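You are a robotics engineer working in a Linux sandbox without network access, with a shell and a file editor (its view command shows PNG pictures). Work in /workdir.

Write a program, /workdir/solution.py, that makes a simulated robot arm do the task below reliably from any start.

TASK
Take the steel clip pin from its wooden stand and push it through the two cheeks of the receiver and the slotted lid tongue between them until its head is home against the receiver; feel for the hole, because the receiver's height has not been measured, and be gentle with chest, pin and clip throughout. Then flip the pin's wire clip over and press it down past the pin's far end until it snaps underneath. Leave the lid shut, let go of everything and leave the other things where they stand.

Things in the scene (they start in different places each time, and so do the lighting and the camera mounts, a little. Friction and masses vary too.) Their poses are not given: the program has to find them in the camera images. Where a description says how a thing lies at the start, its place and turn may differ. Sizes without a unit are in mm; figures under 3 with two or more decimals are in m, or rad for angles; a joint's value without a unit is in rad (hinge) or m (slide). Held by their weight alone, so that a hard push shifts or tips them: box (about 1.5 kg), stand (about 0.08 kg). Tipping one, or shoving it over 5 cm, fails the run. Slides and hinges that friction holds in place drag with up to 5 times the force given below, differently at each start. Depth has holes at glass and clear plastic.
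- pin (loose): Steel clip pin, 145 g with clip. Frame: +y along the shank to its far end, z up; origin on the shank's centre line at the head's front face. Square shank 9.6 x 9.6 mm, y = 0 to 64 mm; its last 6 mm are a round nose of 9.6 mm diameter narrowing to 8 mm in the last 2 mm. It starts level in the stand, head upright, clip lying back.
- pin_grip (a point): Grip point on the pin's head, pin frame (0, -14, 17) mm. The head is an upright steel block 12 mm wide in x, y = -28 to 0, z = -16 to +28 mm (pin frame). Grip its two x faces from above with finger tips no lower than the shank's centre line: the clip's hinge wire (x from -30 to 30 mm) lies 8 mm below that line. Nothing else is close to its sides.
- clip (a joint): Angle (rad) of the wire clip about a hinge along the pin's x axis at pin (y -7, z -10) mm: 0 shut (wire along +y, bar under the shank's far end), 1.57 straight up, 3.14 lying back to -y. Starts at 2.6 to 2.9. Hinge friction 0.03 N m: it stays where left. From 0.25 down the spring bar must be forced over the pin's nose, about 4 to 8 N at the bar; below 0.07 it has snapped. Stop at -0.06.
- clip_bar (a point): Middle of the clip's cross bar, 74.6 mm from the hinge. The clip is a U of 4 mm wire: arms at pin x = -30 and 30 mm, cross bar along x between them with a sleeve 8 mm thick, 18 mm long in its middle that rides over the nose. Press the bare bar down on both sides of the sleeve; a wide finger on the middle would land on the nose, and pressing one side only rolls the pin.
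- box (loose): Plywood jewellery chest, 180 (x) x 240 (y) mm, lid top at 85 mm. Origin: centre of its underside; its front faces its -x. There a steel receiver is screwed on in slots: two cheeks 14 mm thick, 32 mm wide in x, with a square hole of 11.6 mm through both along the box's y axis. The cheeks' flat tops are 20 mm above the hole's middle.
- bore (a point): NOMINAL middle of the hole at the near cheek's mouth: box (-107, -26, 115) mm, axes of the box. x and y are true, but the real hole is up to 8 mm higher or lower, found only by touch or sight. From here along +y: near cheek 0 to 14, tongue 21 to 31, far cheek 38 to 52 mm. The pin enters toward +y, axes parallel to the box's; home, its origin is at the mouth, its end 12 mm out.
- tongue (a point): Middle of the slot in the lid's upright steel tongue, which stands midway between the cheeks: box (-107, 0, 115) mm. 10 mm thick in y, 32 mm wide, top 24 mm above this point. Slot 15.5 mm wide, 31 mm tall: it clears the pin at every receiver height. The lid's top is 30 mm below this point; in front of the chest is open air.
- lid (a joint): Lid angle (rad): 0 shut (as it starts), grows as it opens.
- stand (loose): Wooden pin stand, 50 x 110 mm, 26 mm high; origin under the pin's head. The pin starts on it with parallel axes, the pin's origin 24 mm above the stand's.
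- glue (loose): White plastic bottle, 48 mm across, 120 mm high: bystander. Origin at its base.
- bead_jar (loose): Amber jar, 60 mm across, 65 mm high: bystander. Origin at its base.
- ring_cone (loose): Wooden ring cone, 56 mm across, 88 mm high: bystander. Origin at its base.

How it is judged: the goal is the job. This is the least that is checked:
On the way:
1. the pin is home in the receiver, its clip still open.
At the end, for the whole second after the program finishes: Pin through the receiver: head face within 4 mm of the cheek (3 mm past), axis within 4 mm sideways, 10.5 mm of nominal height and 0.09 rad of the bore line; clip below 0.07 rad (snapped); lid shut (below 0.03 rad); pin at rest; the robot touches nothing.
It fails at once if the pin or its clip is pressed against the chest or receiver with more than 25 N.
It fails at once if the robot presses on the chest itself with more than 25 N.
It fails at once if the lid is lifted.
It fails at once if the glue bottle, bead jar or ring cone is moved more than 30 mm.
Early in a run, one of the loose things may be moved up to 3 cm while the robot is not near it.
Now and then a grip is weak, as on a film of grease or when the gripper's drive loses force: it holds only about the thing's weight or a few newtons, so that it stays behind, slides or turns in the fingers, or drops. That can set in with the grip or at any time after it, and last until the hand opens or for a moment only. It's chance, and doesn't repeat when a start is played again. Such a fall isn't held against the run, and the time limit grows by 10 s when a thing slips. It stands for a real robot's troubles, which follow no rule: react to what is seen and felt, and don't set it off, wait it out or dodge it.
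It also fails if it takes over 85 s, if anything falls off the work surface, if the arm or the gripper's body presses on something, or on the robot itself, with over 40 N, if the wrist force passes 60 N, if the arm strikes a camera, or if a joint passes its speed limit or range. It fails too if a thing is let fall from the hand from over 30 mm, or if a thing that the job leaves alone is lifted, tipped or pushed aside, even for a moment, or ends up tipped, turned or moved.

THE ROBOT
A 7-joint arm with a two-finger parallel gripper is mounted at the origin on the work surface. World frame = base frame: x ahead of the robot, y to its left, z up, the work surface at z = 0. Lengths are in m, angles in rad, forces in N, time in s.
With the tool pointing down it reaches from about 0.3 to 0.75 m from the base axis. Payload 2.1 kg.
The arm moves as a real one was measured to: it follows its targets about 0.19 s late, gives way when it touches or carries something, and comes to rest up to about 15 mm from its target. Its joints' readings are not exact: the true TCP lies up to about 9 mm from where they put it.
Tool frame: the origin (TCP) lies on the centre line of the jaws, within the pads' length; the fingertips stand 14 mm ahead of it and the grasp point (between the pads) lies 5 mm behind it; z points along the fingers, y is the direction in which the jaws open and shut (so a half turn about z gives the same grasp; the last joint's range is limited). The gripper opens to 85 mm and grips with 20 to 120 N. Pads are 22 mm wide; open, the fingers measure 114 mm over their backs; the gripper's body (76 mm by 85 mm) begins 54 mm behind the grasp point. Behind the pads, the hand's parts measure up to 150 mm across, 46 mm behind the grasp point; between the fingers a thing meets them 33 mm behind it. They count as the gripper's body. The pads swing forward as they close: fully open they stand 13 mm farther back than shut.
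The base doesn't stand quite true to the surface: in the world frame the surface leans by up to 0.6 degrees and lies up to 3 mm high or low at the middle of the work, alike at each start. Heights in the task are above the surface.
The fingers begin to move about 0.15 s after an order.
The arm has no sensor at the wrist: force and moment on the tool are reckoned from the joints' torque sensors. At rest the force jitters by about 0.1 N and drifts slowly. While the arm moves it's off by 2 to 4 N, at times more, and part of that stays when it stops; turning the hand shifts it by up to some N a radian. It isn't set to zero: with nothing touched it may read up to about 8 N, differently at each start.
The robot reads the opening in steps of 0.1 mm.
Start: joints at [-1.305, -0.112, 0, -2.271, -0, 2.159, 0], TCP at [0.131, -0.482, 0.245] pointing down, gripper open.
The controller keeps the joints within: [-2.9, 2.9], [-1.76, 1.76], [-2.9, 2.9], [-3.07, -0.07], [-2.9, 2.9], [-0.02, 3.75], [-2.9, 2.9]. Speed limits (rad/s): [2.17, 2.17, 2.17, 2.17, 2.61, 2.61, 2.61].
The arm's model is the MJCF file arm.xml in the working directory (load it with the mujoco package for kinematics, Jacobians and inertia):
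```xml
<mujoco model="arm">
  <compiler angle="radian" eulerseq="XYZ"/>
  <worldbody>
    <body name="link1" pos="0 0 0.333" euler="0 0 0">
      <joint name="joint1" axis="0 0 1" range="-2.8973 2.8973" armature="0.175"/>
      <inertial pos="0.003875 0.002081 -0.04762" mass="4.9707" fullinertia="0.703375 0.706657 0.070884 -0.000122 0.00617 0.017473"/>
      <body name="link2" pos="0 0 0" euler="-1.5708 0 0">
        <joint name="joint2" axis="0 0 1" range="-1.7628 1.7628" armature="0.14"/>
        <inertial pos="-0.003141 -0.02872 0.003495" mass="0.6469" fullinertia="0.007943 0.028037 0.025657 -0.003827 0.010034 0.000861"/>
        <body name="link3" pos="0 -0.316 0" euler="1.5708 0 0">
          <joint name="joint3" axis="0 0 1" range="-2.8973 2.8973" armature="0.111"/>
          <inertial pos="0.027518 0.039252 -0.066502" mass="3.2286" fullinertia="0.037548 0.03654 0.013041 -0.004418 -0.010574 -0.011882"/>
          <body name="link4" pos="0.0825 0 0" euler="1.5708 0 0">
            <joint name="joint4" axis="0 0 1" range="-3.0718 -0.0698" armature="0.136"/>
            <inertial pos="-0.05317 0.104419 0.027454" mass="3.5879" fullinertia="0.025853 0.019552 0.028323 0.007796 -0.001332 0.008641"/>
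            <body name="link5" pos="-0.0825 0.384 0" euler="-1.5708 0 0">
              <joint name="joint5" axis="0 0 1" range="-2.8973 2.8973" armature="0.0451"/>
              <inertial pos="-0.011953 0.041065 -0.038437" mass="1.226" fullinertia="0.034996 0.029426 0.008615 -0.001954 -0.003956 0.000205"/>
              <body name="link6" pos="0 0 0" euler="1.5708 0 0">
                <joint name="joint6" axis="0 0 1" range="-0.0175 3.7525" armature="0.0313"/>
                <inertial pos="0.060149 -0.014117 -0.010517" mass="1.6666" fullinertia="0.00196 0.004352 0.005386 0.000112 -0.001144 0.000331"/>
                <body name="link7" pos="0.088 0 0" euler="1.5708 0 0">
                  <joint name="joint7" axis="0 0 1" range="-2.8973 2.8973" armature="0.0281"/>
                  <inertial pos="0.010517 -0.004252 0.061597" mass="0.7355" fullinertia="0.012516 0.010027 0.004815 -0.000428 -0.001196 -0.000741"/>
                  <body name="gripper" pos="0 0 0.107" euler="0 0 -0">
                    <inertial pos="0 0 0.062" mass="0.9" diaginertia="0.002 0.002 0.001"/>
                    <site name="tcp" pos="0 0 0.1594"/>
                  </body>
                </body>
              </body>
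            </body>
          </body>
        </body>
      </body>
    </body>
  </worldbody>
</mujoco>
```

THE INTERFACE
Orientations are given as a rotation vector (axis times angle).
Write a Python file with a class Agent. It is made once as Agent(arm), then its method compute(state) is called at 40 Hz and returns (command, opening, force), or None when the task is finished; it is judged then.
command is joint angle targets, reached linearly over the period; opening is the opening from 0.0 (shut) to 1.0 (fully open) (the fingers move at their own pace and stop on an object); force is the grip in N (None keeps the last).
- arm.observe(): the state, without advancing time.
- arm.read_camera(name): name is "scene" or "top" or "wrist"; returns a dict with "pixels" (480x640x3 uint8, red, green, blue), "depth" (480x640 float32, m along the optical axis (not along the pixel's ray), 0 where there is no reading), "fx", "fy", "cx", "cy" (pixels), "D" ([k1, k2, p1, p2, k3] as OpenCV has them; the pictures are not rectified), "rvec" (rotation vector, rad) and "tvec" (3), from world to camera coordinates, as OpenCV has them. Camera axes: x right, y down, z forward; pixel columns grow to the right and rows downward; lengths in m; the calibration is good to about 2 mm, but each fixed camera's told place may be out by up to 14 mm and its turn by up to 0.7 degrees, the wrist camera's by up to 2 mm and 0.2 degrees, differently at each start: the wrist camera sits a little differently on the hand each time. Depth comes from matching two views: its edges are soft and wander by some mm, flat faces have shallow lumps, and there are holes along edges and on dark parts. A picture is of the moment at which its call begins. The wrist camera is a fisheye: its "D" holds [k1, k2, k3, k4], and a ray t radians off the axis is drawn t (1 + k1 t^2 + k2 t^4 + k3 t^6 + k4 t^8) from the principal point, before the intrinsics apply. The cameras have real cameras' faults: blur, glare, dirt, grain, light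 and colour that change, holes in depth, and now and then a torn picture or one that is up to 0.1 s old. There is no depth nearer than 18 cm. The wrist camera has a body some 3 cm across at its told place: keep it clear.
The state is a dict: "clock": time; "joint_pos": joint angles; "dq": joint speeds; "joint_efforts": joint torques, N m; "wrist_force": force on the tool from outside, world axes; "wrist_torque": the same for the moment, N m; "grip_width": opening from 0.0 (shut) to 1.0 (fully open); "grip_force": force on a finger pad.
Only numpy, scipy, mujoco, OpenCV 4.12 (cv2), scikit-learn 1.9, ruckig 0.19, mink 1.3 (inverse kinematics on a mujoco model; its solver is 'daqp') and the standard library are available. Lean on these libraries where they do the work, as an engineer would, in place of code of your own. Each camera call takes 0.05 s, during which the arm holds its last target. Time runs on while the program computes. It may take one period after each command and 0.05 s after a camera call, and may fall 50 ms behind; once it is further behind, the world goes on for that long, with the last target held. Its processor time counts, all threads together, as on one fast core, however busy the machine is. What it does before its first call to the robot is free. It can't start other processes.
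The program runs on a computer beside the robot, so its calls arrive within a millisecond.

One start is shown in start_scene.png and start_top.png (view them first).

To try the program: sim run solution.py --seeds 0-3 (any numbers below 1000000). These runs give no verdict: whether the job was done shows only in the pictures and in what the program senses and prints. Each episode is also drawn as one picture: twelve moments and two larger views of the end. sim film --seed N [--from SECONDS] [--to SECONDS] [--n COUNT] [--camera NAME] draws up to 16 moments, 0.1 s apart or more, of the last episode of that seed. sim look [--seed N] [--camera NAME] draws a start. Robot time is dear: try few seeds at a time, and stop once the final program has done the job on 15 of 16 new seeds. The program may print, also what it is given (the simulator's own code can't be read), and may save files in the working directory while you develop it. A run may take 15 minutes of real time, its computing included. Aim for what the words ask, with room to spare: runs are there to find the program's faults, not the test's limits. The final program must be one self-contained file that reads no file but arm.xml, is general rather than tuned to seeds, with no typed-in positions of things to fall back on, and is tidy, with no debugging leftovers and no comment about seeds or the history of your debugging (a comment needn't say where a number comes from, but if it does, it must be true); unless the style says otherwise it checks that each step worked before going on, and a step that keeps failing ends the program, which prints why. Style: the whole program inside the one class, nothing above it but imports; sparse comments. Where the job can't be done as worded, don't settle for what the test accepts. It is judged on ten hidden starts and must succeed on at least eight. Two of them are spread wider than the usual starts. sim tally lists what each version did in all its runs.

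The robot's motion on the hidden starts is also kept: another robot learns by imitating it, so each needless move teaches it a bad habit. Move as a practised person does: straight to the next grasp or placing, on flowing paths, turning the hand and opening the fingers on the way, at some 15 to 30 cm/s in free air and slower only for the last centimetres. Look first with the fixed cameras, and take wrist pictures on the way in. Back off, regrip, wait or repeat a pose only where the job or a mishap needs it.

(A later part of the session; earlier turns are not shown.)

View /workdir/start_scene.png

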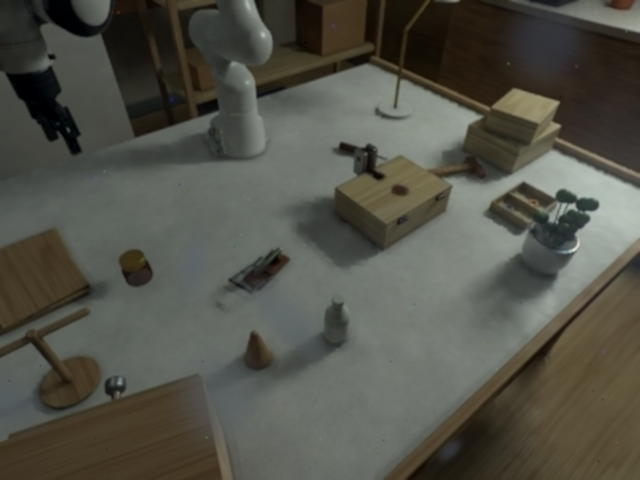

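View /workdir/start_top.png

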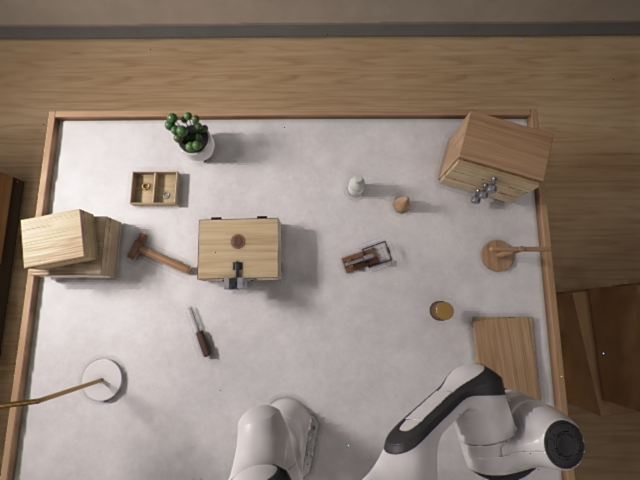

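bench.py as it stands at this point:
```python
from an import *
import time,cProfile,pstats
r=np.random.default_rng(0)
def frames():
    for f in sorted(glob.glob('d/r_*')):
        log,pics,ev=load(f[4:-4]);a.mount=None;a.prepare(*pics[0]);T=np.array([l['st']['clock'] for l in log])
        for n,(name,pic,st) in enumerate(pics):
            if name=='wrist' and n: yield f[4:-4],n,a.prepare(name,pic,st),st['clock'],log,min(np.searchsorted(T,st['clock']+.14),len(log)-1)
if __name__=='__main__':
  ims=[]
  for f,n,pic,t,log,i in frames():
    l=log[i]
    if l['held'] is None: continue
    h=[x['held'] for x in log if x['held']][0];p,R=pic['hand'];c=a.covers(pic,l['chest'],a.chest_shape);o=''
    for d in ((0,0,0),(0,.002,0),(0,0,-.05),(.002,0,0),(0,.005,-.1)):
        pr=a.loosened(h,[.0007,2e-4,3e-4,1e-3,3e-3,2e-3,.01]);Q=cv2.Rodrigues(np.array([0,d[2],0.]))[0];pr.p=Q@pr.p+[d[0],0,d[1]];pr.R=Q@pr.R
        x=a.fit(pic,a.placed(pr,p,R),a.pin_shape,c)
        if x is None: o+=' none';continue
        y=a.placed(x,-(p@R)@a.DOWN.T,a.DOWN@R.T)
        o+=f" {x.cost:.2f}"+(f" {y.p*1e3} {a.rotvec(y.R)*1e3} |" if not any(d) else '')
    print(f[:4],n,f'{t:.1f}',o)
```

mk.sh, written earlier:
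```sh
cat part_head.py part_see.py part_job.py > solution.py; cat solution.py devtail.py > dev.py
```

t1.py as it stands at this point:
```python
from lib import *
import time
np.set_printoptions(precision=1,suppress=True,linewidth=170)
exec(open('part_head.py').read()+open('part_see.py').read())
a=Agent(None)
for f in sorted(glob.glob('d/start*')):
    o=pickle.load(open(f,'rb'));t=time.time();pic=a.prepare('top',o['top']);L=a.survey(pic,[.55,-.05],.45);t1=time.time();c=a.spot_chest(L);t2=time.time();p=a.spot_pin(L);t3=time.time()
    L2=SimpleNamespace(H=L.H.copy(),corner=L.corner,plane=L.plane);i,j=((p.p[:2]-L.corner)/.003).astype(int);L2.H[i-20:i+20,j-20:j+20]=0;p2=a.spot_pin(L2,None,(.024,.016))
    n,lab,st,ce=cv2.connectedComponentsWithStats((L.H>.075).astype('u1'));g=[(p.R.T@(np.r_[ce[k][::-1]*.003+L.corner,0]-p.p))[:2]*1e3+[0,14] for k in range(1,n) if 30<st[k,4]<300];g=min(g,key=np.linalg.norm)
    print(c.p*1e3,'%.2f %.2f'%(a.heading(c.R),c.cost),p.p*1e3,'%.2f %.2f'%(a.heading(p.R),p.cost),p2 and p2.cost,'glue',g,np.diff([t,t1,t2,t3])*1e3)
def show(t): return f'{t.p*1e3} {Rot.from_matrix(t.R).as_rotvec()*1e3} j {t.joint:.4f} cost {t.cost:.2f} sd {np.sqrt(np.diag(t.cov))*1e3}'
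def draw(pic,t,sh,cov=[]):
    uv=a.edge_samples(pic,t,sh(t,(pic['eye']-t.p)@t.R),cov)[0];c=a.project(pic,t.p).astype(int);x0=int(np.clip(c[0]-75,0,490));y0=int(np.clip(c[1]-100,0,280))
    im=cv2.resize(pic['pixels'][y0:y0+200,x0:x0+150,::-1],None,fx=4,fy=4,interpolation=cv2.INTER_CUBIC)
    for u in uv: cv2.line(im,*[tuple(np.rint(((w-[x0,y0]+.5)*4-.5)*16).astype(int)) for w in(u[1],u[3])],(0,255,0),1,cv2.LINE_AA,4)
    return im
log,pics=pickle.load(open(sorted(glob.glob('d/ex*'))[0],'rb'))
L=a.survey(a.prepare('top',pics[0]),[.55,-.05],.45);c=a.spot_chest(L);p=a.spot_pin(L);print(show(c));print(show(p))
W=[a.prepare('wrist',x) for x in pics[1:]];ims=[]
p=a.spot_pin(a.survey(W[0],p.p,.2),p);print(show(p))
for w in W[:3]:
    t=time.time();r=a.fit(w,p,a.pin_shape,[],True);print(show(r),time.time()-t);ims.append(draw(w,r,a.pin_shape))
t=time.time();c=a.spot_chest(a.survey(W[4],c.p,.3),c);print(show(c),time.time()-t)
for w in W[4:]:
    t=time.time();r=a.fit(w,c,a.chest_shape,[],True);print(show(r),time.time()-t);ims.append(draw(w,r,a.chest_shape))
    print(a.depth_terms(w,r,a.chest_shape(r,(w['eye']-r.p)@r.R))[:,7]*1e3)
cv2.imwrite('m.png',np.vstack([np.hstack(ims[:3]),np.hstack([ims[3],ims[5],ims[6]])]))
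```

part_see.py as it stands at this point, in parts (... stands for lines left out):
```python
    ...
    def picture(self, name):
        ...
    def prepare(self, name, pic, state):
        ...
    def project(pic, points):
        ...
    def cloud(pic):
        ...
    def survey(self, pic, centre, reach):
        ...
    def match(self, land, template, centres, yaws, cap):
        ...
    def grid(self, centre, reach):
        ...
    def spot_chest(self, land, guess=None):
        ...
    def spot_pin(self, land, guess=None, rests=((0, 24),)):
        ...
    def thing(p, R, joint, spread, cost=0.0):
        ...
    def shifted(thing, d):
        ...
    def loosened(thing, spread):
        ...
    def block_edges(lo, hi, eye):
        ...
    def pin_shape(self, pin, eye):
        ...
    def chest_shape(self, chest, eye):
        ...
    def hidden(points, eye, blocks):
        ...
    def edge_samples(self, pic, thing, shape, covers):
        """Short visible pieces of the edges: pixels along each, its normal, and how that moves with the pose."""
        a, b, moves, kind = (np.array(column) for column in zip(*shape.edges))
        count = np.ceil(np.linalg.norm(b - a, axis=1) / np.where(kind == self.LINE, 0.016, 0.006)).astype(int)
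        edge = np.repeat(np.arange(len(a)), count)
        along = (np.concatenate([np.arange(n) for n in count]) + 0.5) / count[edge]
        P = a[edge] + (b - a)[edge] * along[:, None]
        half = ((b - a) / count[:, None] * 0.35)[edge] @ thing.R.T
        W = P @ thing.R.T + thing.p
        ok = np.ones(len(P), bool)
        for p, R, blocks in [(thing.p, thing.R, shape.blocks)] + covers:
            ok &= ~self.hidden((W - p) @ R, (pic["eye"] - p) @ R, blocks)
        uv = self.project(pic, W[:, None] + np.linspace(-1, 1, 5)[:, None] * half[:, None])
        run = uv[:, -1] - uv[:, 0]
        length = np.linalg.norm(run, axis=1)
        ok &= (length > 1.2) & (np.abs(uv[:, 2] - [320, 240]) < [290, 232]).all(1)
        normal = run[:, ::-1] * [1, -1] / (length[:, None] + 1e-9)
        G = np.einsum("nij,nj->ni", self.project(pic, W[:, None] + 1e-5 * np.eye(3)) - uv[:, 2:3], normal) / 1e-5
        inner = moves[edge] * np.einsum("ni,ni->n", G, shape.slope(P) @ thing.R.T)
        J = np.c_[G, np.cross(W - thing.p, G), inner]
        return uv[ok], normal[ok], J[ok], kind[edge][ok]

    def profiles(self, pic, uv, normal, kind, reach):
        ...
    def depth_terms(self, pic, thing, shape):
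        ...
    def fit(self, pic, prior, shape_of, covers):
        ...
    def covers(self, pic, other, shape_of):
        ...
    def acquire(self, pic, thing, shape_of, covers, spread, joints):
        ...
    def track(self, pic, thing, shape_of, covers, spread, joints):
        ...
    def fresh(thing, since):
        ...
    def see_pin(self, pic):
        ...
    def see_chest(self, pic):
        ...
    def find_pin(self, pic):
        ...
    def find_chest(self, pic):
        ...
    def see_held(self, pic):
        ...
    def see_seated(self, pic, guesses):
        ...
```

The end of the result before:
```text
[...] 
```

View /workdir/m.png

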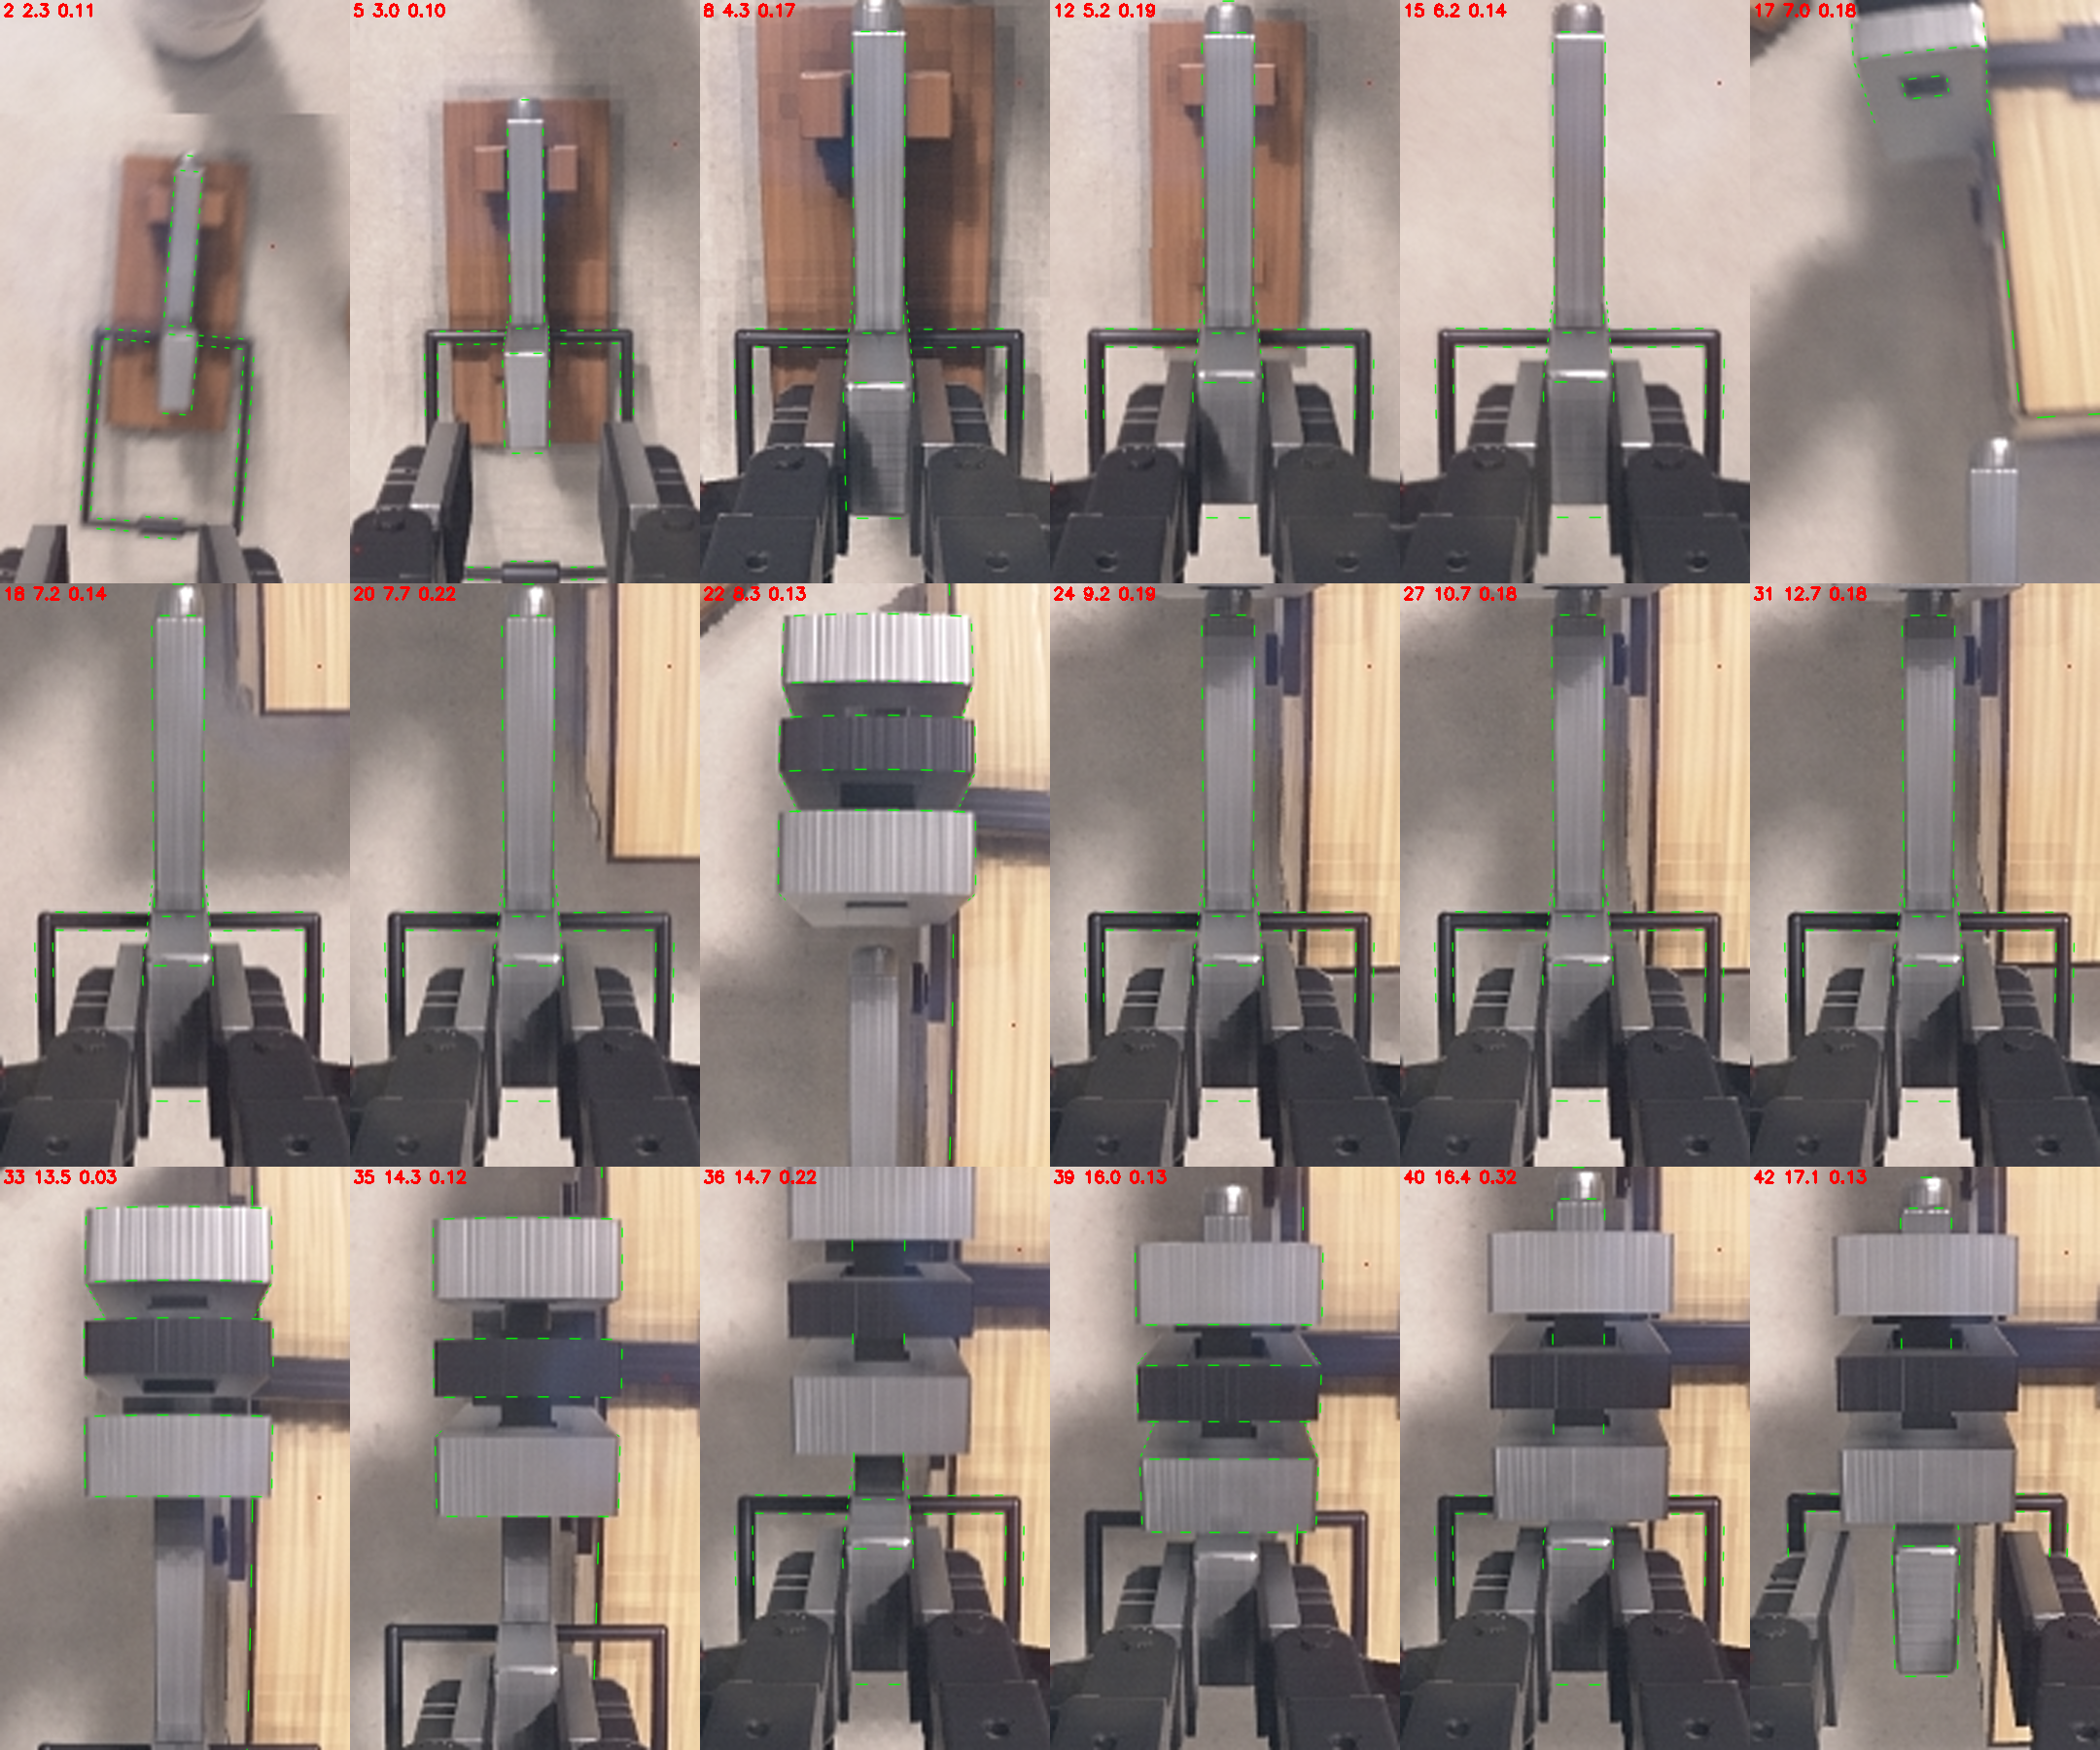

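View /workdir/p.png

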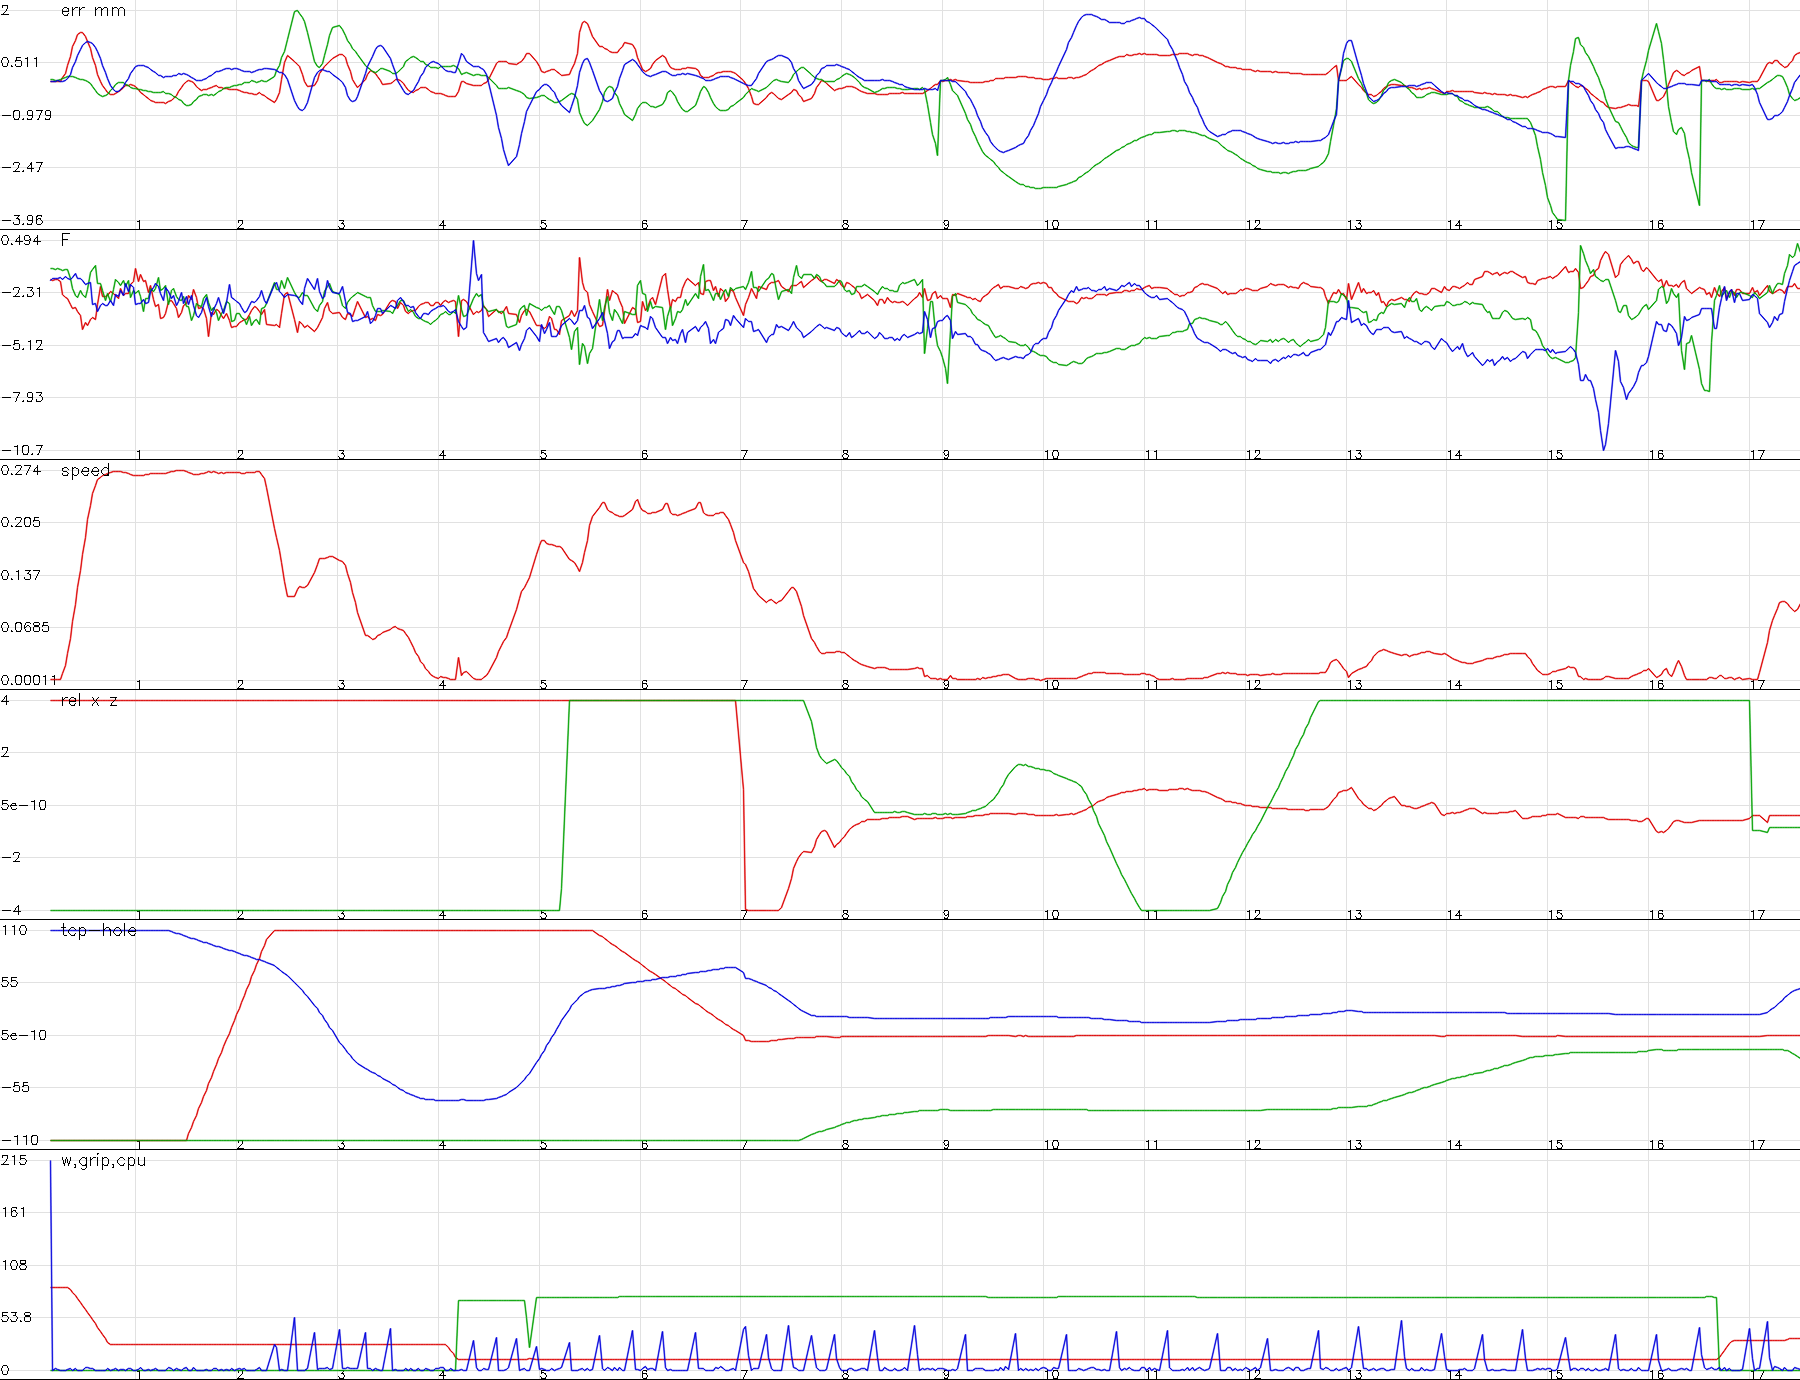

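```bash
cd /workdir; cp old/r_3570555691.pkl old/r_67113885504.pkl old/r_92513199327.pkl old/r_8902381634.pkl d/; python - <<'E'
s=open('part_see.py').read()
a="        count = np.ceil(np.linalg.norm(b - a, axis=1) / np.where(kind == self.LINE, 0.016, 0.006)).astype(int)\n"
assert a in s
s=s.replace(a,"        count = np.maximum(np.ceil(np.linalg.norm(b - a, axis=1) / np.where(kind == self.LINE, 0.016, 0.006)), 3).astype(int)\n")
open('part_see.py','w').write(s)
E
sh mk.sh; cat > b3.py <<'E'
from bench import *
lastf=None
marks=np.array([[0,-7,-10],[0,0,28],[0,-28,28],[0,58,5]])/1000
for f,n,pic,t,log,i in frames():
    l=log[i]
    if l['held'] is None: continue
    h=[x['held'] for x in log if x['held']][0];p,R=pic['hand'];c=a.covers(pic,l['chest'],a.chest_shape)
    sw=np.r_[np.cross([0,1,0],h.p),0,1,0,0];pr=a.thing(h.p,h.R,h.joint,[.001,2e-4,.002,2e-3,1e-3,2e-3,.02]);pr.cov+=np.outer(sw,sw)*.04**2
    x=a.fit(pic,a.placed(pr,p,R),a.pin_shape,c)
    if f!=lastf: print(f);lastf=f
    if x is None: print('none');continue
    w=a.placed(h,p,R);dv=(a.project(pic,marks@x.R.T+x.p)-a.project(pic,marks@w.R.T+w.p))[:,1]
    y=a.placed(x,-w.p@w.R,w.R.T)
    print(f'  {t:.1f} c{x.cost:.2f}',dv,'yz',y.p[1:]*1e3,'pitch %.0f'%(a.rotvec(y.R)[0]*1e3),'nose %.1f'%((y.p+y.R[:,1]*.064)[2]*1e3))
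E
python b3.py | awk '/^[0-9]/{k=0;print;next}{k++; if(k<4||k%2==0)print}'
```

```text
18669748629
  4.0 c0.14 [-0.1  0.1  0.  -0.1] yz [0.1 0.1] pitch 2 nose 0.2
  4.2 c0.12 [-0.1 -0.1 -0.2 -0.1] yz [ 0.1 -0.1] pitch 1 nose 0.0
  4.3 c0.13 [ 0.   0.  -0.5  1.1] yz [-0.6 -1.3] pitch 2 nose -1.2
  4.5 c0.13 [-0.2 -0.7 -0.5 -0.2] yz [ 0.1 -0.3] pitch -5 nose -0.6
  5.2 c0.06 [-0.2 -0.8 -0.4 -0.7] yz [0.3 0.2] pitch -7 nose -0.2
  5.8 c0.09 [-0.  -0.4 -0.2 -0.1] yz [ 0.1 -0.1] pitch -5 nose -0.4
  6.5 c0.06 [ 0.1 -0.8 -0.4 -0.1] yz [-0.  -0.3] pitch -11 nose -1.0
  6.9 c0.05 [ 0.1 -0.8 -0.4 -0. ] yz [-0.  -0.3] pitch -12 nose -1.1
  7.5 c0.06 [ 0.  -0.7 -0.3 -0.1] yz [ 0.  -0.2] pitch -9 nose -0.8
  8.3 c0.16 [ 0.1 -1.4 -0.6 -0.2] yz [ 0.  -0.3] pitch -20 nose -1.6
  9.2 c0.09 [ 0.2 -1.  -0.6  0.2] yz [-0.2 -0.6] pitch -16 nose -1.6
  9.9 c0.14 [0.3 0.2 0.2 0.3] yz [-0.2 -0.1] pitch -2 nose -0.2
22057736000
  3.7 c0.12 [-0.2 -0.  -0.3  0.1] yz [-0.1 -0.4] pitch 4 nose -0.2
  4.0 c0.14 [-0.3 -0.  -0.3  0.1] yz [-0.1 -0.4] pitch 4 nose -0.2
  4.2 c0.09 [-0.3 -0.1 -0.4  0.1] yz [-0.  -0.5] pitch 4 nose -0.2
  4.3 c0.12 [-0.2 -0.2 -0.4  0.1] yz [-0.1 -0.5] pitch 2 nose -0.3
  4.9 c0.04 [-0.3 -0.1 -0.4  0.1] yz [-0.  -0.4] pitch 4 nose -0.2
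  5.5 c0.05 [-0.2 -0.  -0.2 -0. ] yz [ 0.  -0.2] pitch 3 nose 0.0
  6.2 c0.02 [-0.2 -0.  -0.1 -0. ] yz [ 0.  -0.1] pitch 3 nose 0.0
  6.6 c0.05 [-0.1 -0.  -0.2  0.1] yz [-0.  -0.2] pitch 2 nose -0.1
  7.2 c0.04 [-0.  -0.  -0.1  0.2] yz [-0.1 -0.2] pitch 1 nose -0.2
  8.1 c0.07 [ 0.   0.  -0.2  0.4] yz [-0.2 -0.5] pitch 1 nose -0.4
  8.9 c0.03 [-0.   0.  -0.1  0.2] yz [-0.1 -0.3] pitch 2 nose -0.2
  9.7 c0.04 [ 0.   0.1 -0.   0.2] yz [-0.1 -0.2] pitch 1 nose -0.2
24086969315
  4.3 c0.14 [-0.1  0.1  0.  -0.1] yz [0.1 0.1] pitch 3 nose 0.3
  4.5 c0.16 [-0.1  0.  -0.  -0.1] yz [0.1 0.1] pitch 3 nose 0.2
  4.7 c0.17 [-0.2 -0.  -0.1 -0.2] yz [0.1 0.1] pitch 2 nose 0.2
  4.9 c0.16 [-0.2 -0.4 -0.3 -0.3] yz [ 0.1 -0.1] pitch -2 nose -0.2
  5.5 c0.08 [-0.3 -0.3 -0.1 -0.8] yz [0.4 0.5] pitch -1 nose 0.5
  6.4 c0.07 [-0.2 -0.4 -0.1 -0.7] yz [0.4 0.5] pitch -3 nose 0.3
  6.8 c0.07 [-0.2 -0.6 -0.2 -0.7] yz [0.3 0.4] pitch -5 nose 0.0
  7.3 c0.05 [-0.2 -0.3 -0.1 -0.4] yz [0.2 0.2] pitch -2 nose 0.1
  8.1 c0.05 [-0.1 -0.2 -0.2 -0.1] yz [ 0.1 -0.1] pitch -0 nose -0.1
  8.9 c0.08 [-0.1 -0.2 -0.2  0. ] yz [-0.  -0.2] pitch -0 nose -0.3
  9.7 c0.09 [-0.1 -0.1 -0.1 -0. ] yz [ 0.  -0.1] pitch 0 nose -0.1
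  10.5 c0.15 [-0.1  0.1  0.1 -0.3] yz [0.1 0.3] pitch 3 nose 0.5
3570555691
  4.2 c0.19 [-0.  -1.5 -1.3  0.6] yz [-0.4 -1.5] pitch -17 nose -2.6
  4.4 c0.15 [-0.2 -2.7 -1.7 -0.2] yz [ 0.1 -1.1] pitch -31 nose -3.1
  4.6 c0.19 [-0.2 -2.4 -1.6 -0.2] yz [ 0.1 -1.1] pitch -26 nose -2.8
  4.8 c0.12 [ 0.  -2.8 -1.6 -0.2] yz [ 0. -1.] pitch -37 nose -3.4
  5.4 c0.14 [ 0.  -2.8 -1.6 -0.3] yz [ 0.1 -1. ] pitch -36 nose -3.3
  6.1 c0.08 [ 0.2 -1.9 -1.4  0.7] yz [-0.4 -1.6] pitch -26 nose -3.3
  6.6 c0.06 [ 0.2 -1.9 -1.5  1. ] yz [-0.6 -1.9] pitch -26 nose -3.6
  7.5 c0.07 [ 0.2 -1.9 -1.5  1. ] yz [-0.6 -2. ] pitch -25 nose -3.6
  8.5 c0.12 [ 1.9 -1.8 -0.4  1.8] yz [-1.1 -1.2] pitch -54 nose -4.7
  9.5 c0.13 [ 3.1 -0.9  0.4  3.3] yz [-1.9 -1.5] pitch -61 nose -5.4
  10.5 c0.12 [ 3.  -0.8  0.4  3.2] yz [-1.9 -1.4] pitch -59 nose -5.2
  11.4 c0.14 [ 3.  -0.9  0.5  3.1] yz [-1.8 -1.3] pitch -59 nose -5.1
  12.4 c0.17 [2.9 1.4 1.9 3.1] yz [-1.8 -0.4] pitch -30 nose -2.3
51213576489
  4.3 c0.15 [-0.  -0.3 -0.3  0.1] yz [-0.1 -0.4] pitch -3 nose -0.5
  4.5 c0.14 [-0.  -0.3 -0.3  0.1] yz [-0.1 -0.4] pitch -3 nose -0.6
  4.7 c0.13 [-0.  -0.4 -0.4  0.1] yz [-0.1 -0.4] pitch -4 nose -0.7
  4.9 c0.13 [-0.  -1.2 -0.9  0.1] yz [-0.1 -0.8] pitch -15 nose -1.7
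  5.5 c0.04 [-0.3 -4.4 -3.6  1.1] yz [-0.7 -3.8] pitch -48 nose -6.9
  6.2 c0.06 [-0.3 -4.3 -3.5  1. ] yz [-0.6 -3.6] pitch -47 nose -6.6
  7.0 c0.12 [-0.3 -4.4 -3.6  1.1] yz [-0.7 -3.8] pitch -49 nose -6.9
  7.4 c0.15 [-0.3 -4.5 -3.7  1.1] yz [-0.7 -3.8] pitch -50 nose -7.0
  7.9 c0.07 [-0.2 -4.6 -3.7  1.3] yz [-0.8 -4. ] pitch -54 nose -7.4
  8.7 c0.09 [-0.2 -4.6 -3.6  1.2] yz [-0.7 -3.8] pitch -53 nose -7.2
  9.7 c0.10 [-0.  -4.5 -3.7  1.6] yz [-0.9 -4.1] pitch -55 nose -7.6
  10.7 c0.15 [-0.2 -4.5 -3.6  1.2] yz [-0.7 -3.8] pitch -51 nose -7.1
  11.7 c0.14 [-0.  -4.3 -3.5  1.6] yz [-0.9 -4. ] pitch -52 nose -7.4
  12.7 c0.14 [-0.1 -4.5 -3.6  1.3] yz [-0.8 -3.8] pitch -55 nose -7.3
  13.5 c0.07 [-0.2 -4.6 -3.8  1.4] yz [-0.8 -4.1] pitch -53 nose -7.5
  14.3 c0.13 [-0.1 -4.2 -3.4  1.5] yz [-0.9 -3.9] pitch -49 nose -7.0
  15.1 c0.16 [-0.2 -3.4 -3.   1.4] yz [-0.8 -3.6] pitch -37 nose -6.0
  16.0 c0.14 [-0.2 -4.  -3.3  1.2] yz [-0.7 -3.6] pitch -46 nose -6.5
67113885504
  3.8 c0.12 [-0.2 -0.4 -0.2 -0.3] yz [0.2 0.1] pitch -3 nose -0.1
  4.0 c0.17 [-0.1 -0.4 -0.2 -0.3] yz [0.2 0.1] pitch -3 nose -0.1
  4.2 c0.11 [-0.2 -0.5 -0.3 -0.3] yz [0.2 0. ] pitch -4 nose -0.2
  4.4 c0.10 [-0.2 -0.9 -0.6 -0.3] yz [ 0.2 -0.2] pitch -8 nose -0.8
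  5.0 c0.04 [-0.1 -0.9 -0.5 -0.3] yz [ 0.2 -0.1] pitch -9 nose -0.7
  5.7 c0.05 [-0.  -0.6 -0.3 -0.1] yz [ 0.  -0.2] pitch -6 nose -0.6
  6.3 c0.02 [ 0.  -0.7 -0.5  0.1] yz [-0.1 -0.4] pitch -9 nose -1.0
  6.8 c0.04 [ 0.  -0.6 -0.4  0.2] yz [-0.1 -0.5] pitch -8 nose -1.0
  7.5 c0.02 [ 0.  -0.7 -0.4 -0.1] yz [ 0.  -0.2] pitch -10 nose -0.9
  8.5 c0.04 [ 0.1 -0.7 -0.5  0.2] yz [-0.1 -0.5] pitch -11 nose -1.1
  9.5 c0.05 [ 0.1 -0.7 -0.4  0.1] yz [-0.1 -0.4] pitch -10 nose -1.0
  10.5 c0.04 [ 0.  -0.7 -0.4  0.1] yz [-0.1 -0.4] pitch -10 nose -1.0
  11.5 c0.02 [ 0.  -0.8 -0.4 -0.2] yz [ 0.1 -0.1] pitch -11 nose -0.8
8902381634
  4.1 c0.10 [ 0.1 -0.5 -0.1 -0.2] yz [0.1 0.1] pitch -10 nose -0.5
  4.3 c0.11 [ 0.2 -0.6 -0.2 -0.2] yz [0.1 0.1] pitch -11 nose -0.6
  4.5 c0.10 [ 0.1 -0.7 -0.3 -0.2] yz [ 0.1 -0. ] pitch -12 nose -0.8
  4.7 c0.11 [ 0.1 -0.9 -0.4 -0.2] yz [ 0.1 -0.1] pitch -14 nose -1.0
  5.4 c0.05 [ 0.2 -0.6 -0.1 -0.2] yz [0.1 0.1] pitch -10 nose -0.5
  6.0 c0.05 [ 0.2 -0.6 -0.1 -0.3] yz [0.1 0.2] pitch -11 nose -0.5
  6.6 c0.06 [ 0.2 -0.5 -0.1 -0.2] yz [0.  0.1] pitch -12 nose -0.6
  7.1 c0.05 [ 0.3 -0.5  0.  -0.2] yz [0.1 0.2] pitch -12 nose -0.5
  7.8 c0.09 [ 0.4 -0.4 -0.   0.2] yz [-0.1 -0.1] pitch -12 nose -0.8
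  8.8 c0.03 [ 0.2 -0.9  0.  -0.8] yz [0.4 0.8] pitch -16 nose -0.3
  9.7 c0.09 [ 0.3 -0.3 -0.   0.2] yz [-0.1 -0.1] pitch -10 nose -0.7
  10.6 c0.09 [ 0.4 -0.1  0.1  0.3] yz [-0.2 -0. ] pitch -8 nose -0.6
92513199327
  3.6 c0.06 [0.1 0.1 0.1 0.1] yz [-0.1  0. ] pitch 0 nose 0.0
  3.8 c0.07 [-0.2 -0.   0.3 -0.9] yz [0.5 1. ] pitch 1 nose 1.0
  4.0 c0.06 [-0.3 -0.   0.3 -1.1] yz [0.6 1. ] pitch 2 nose 1.2
  4.2 c0.09 [-0.3 -0.1  0.2 -1. ] yz [0.5 0.9] pitch 2 nose 1.0
  4.8 c0.07 [-0.1 -0.1  0.3 -0.9] yz [0.5 0.9] pitch -0 nose 0.9
  5.4 c0.06 [-0.   0.1  0.1 -0.1] yz [0.1 0.2] pitch 2 nose 0.3
  6.0 c0.09 [-0.1  0.   0.5 -1.1] yz [0.6 1.3] pitch -0 nose 1.2
  6.5 c0.07 [-0.1 -0.   0.4 -1. ] yz [0.5 1.1] pitch -1 nose 1.0
  7.0 c0.09 [-0.1 -0.   0.3 -0.9] yz [0.5 1. ] pitch -1 nose 0.9
  7.8 c0.01 [-0.   0.1  0.4 -0.6] yz [0.3 0.8] pitch 1 nose 0.8
  8.7 c0.05 [ 0.   0.2  0.4 -0.4] yz [0.2 0.6] pitch 1 nose 0.7
  9.7 c0.03 [-0.1  0.2  0.7 -1.3] yz [0.7 1.5] pitch 1 nose 1.6
  10.6 c0.07 [-0.   0.   0.4 -0.8] yz [0.4 0.9] pitch -1 nose 0.9
```

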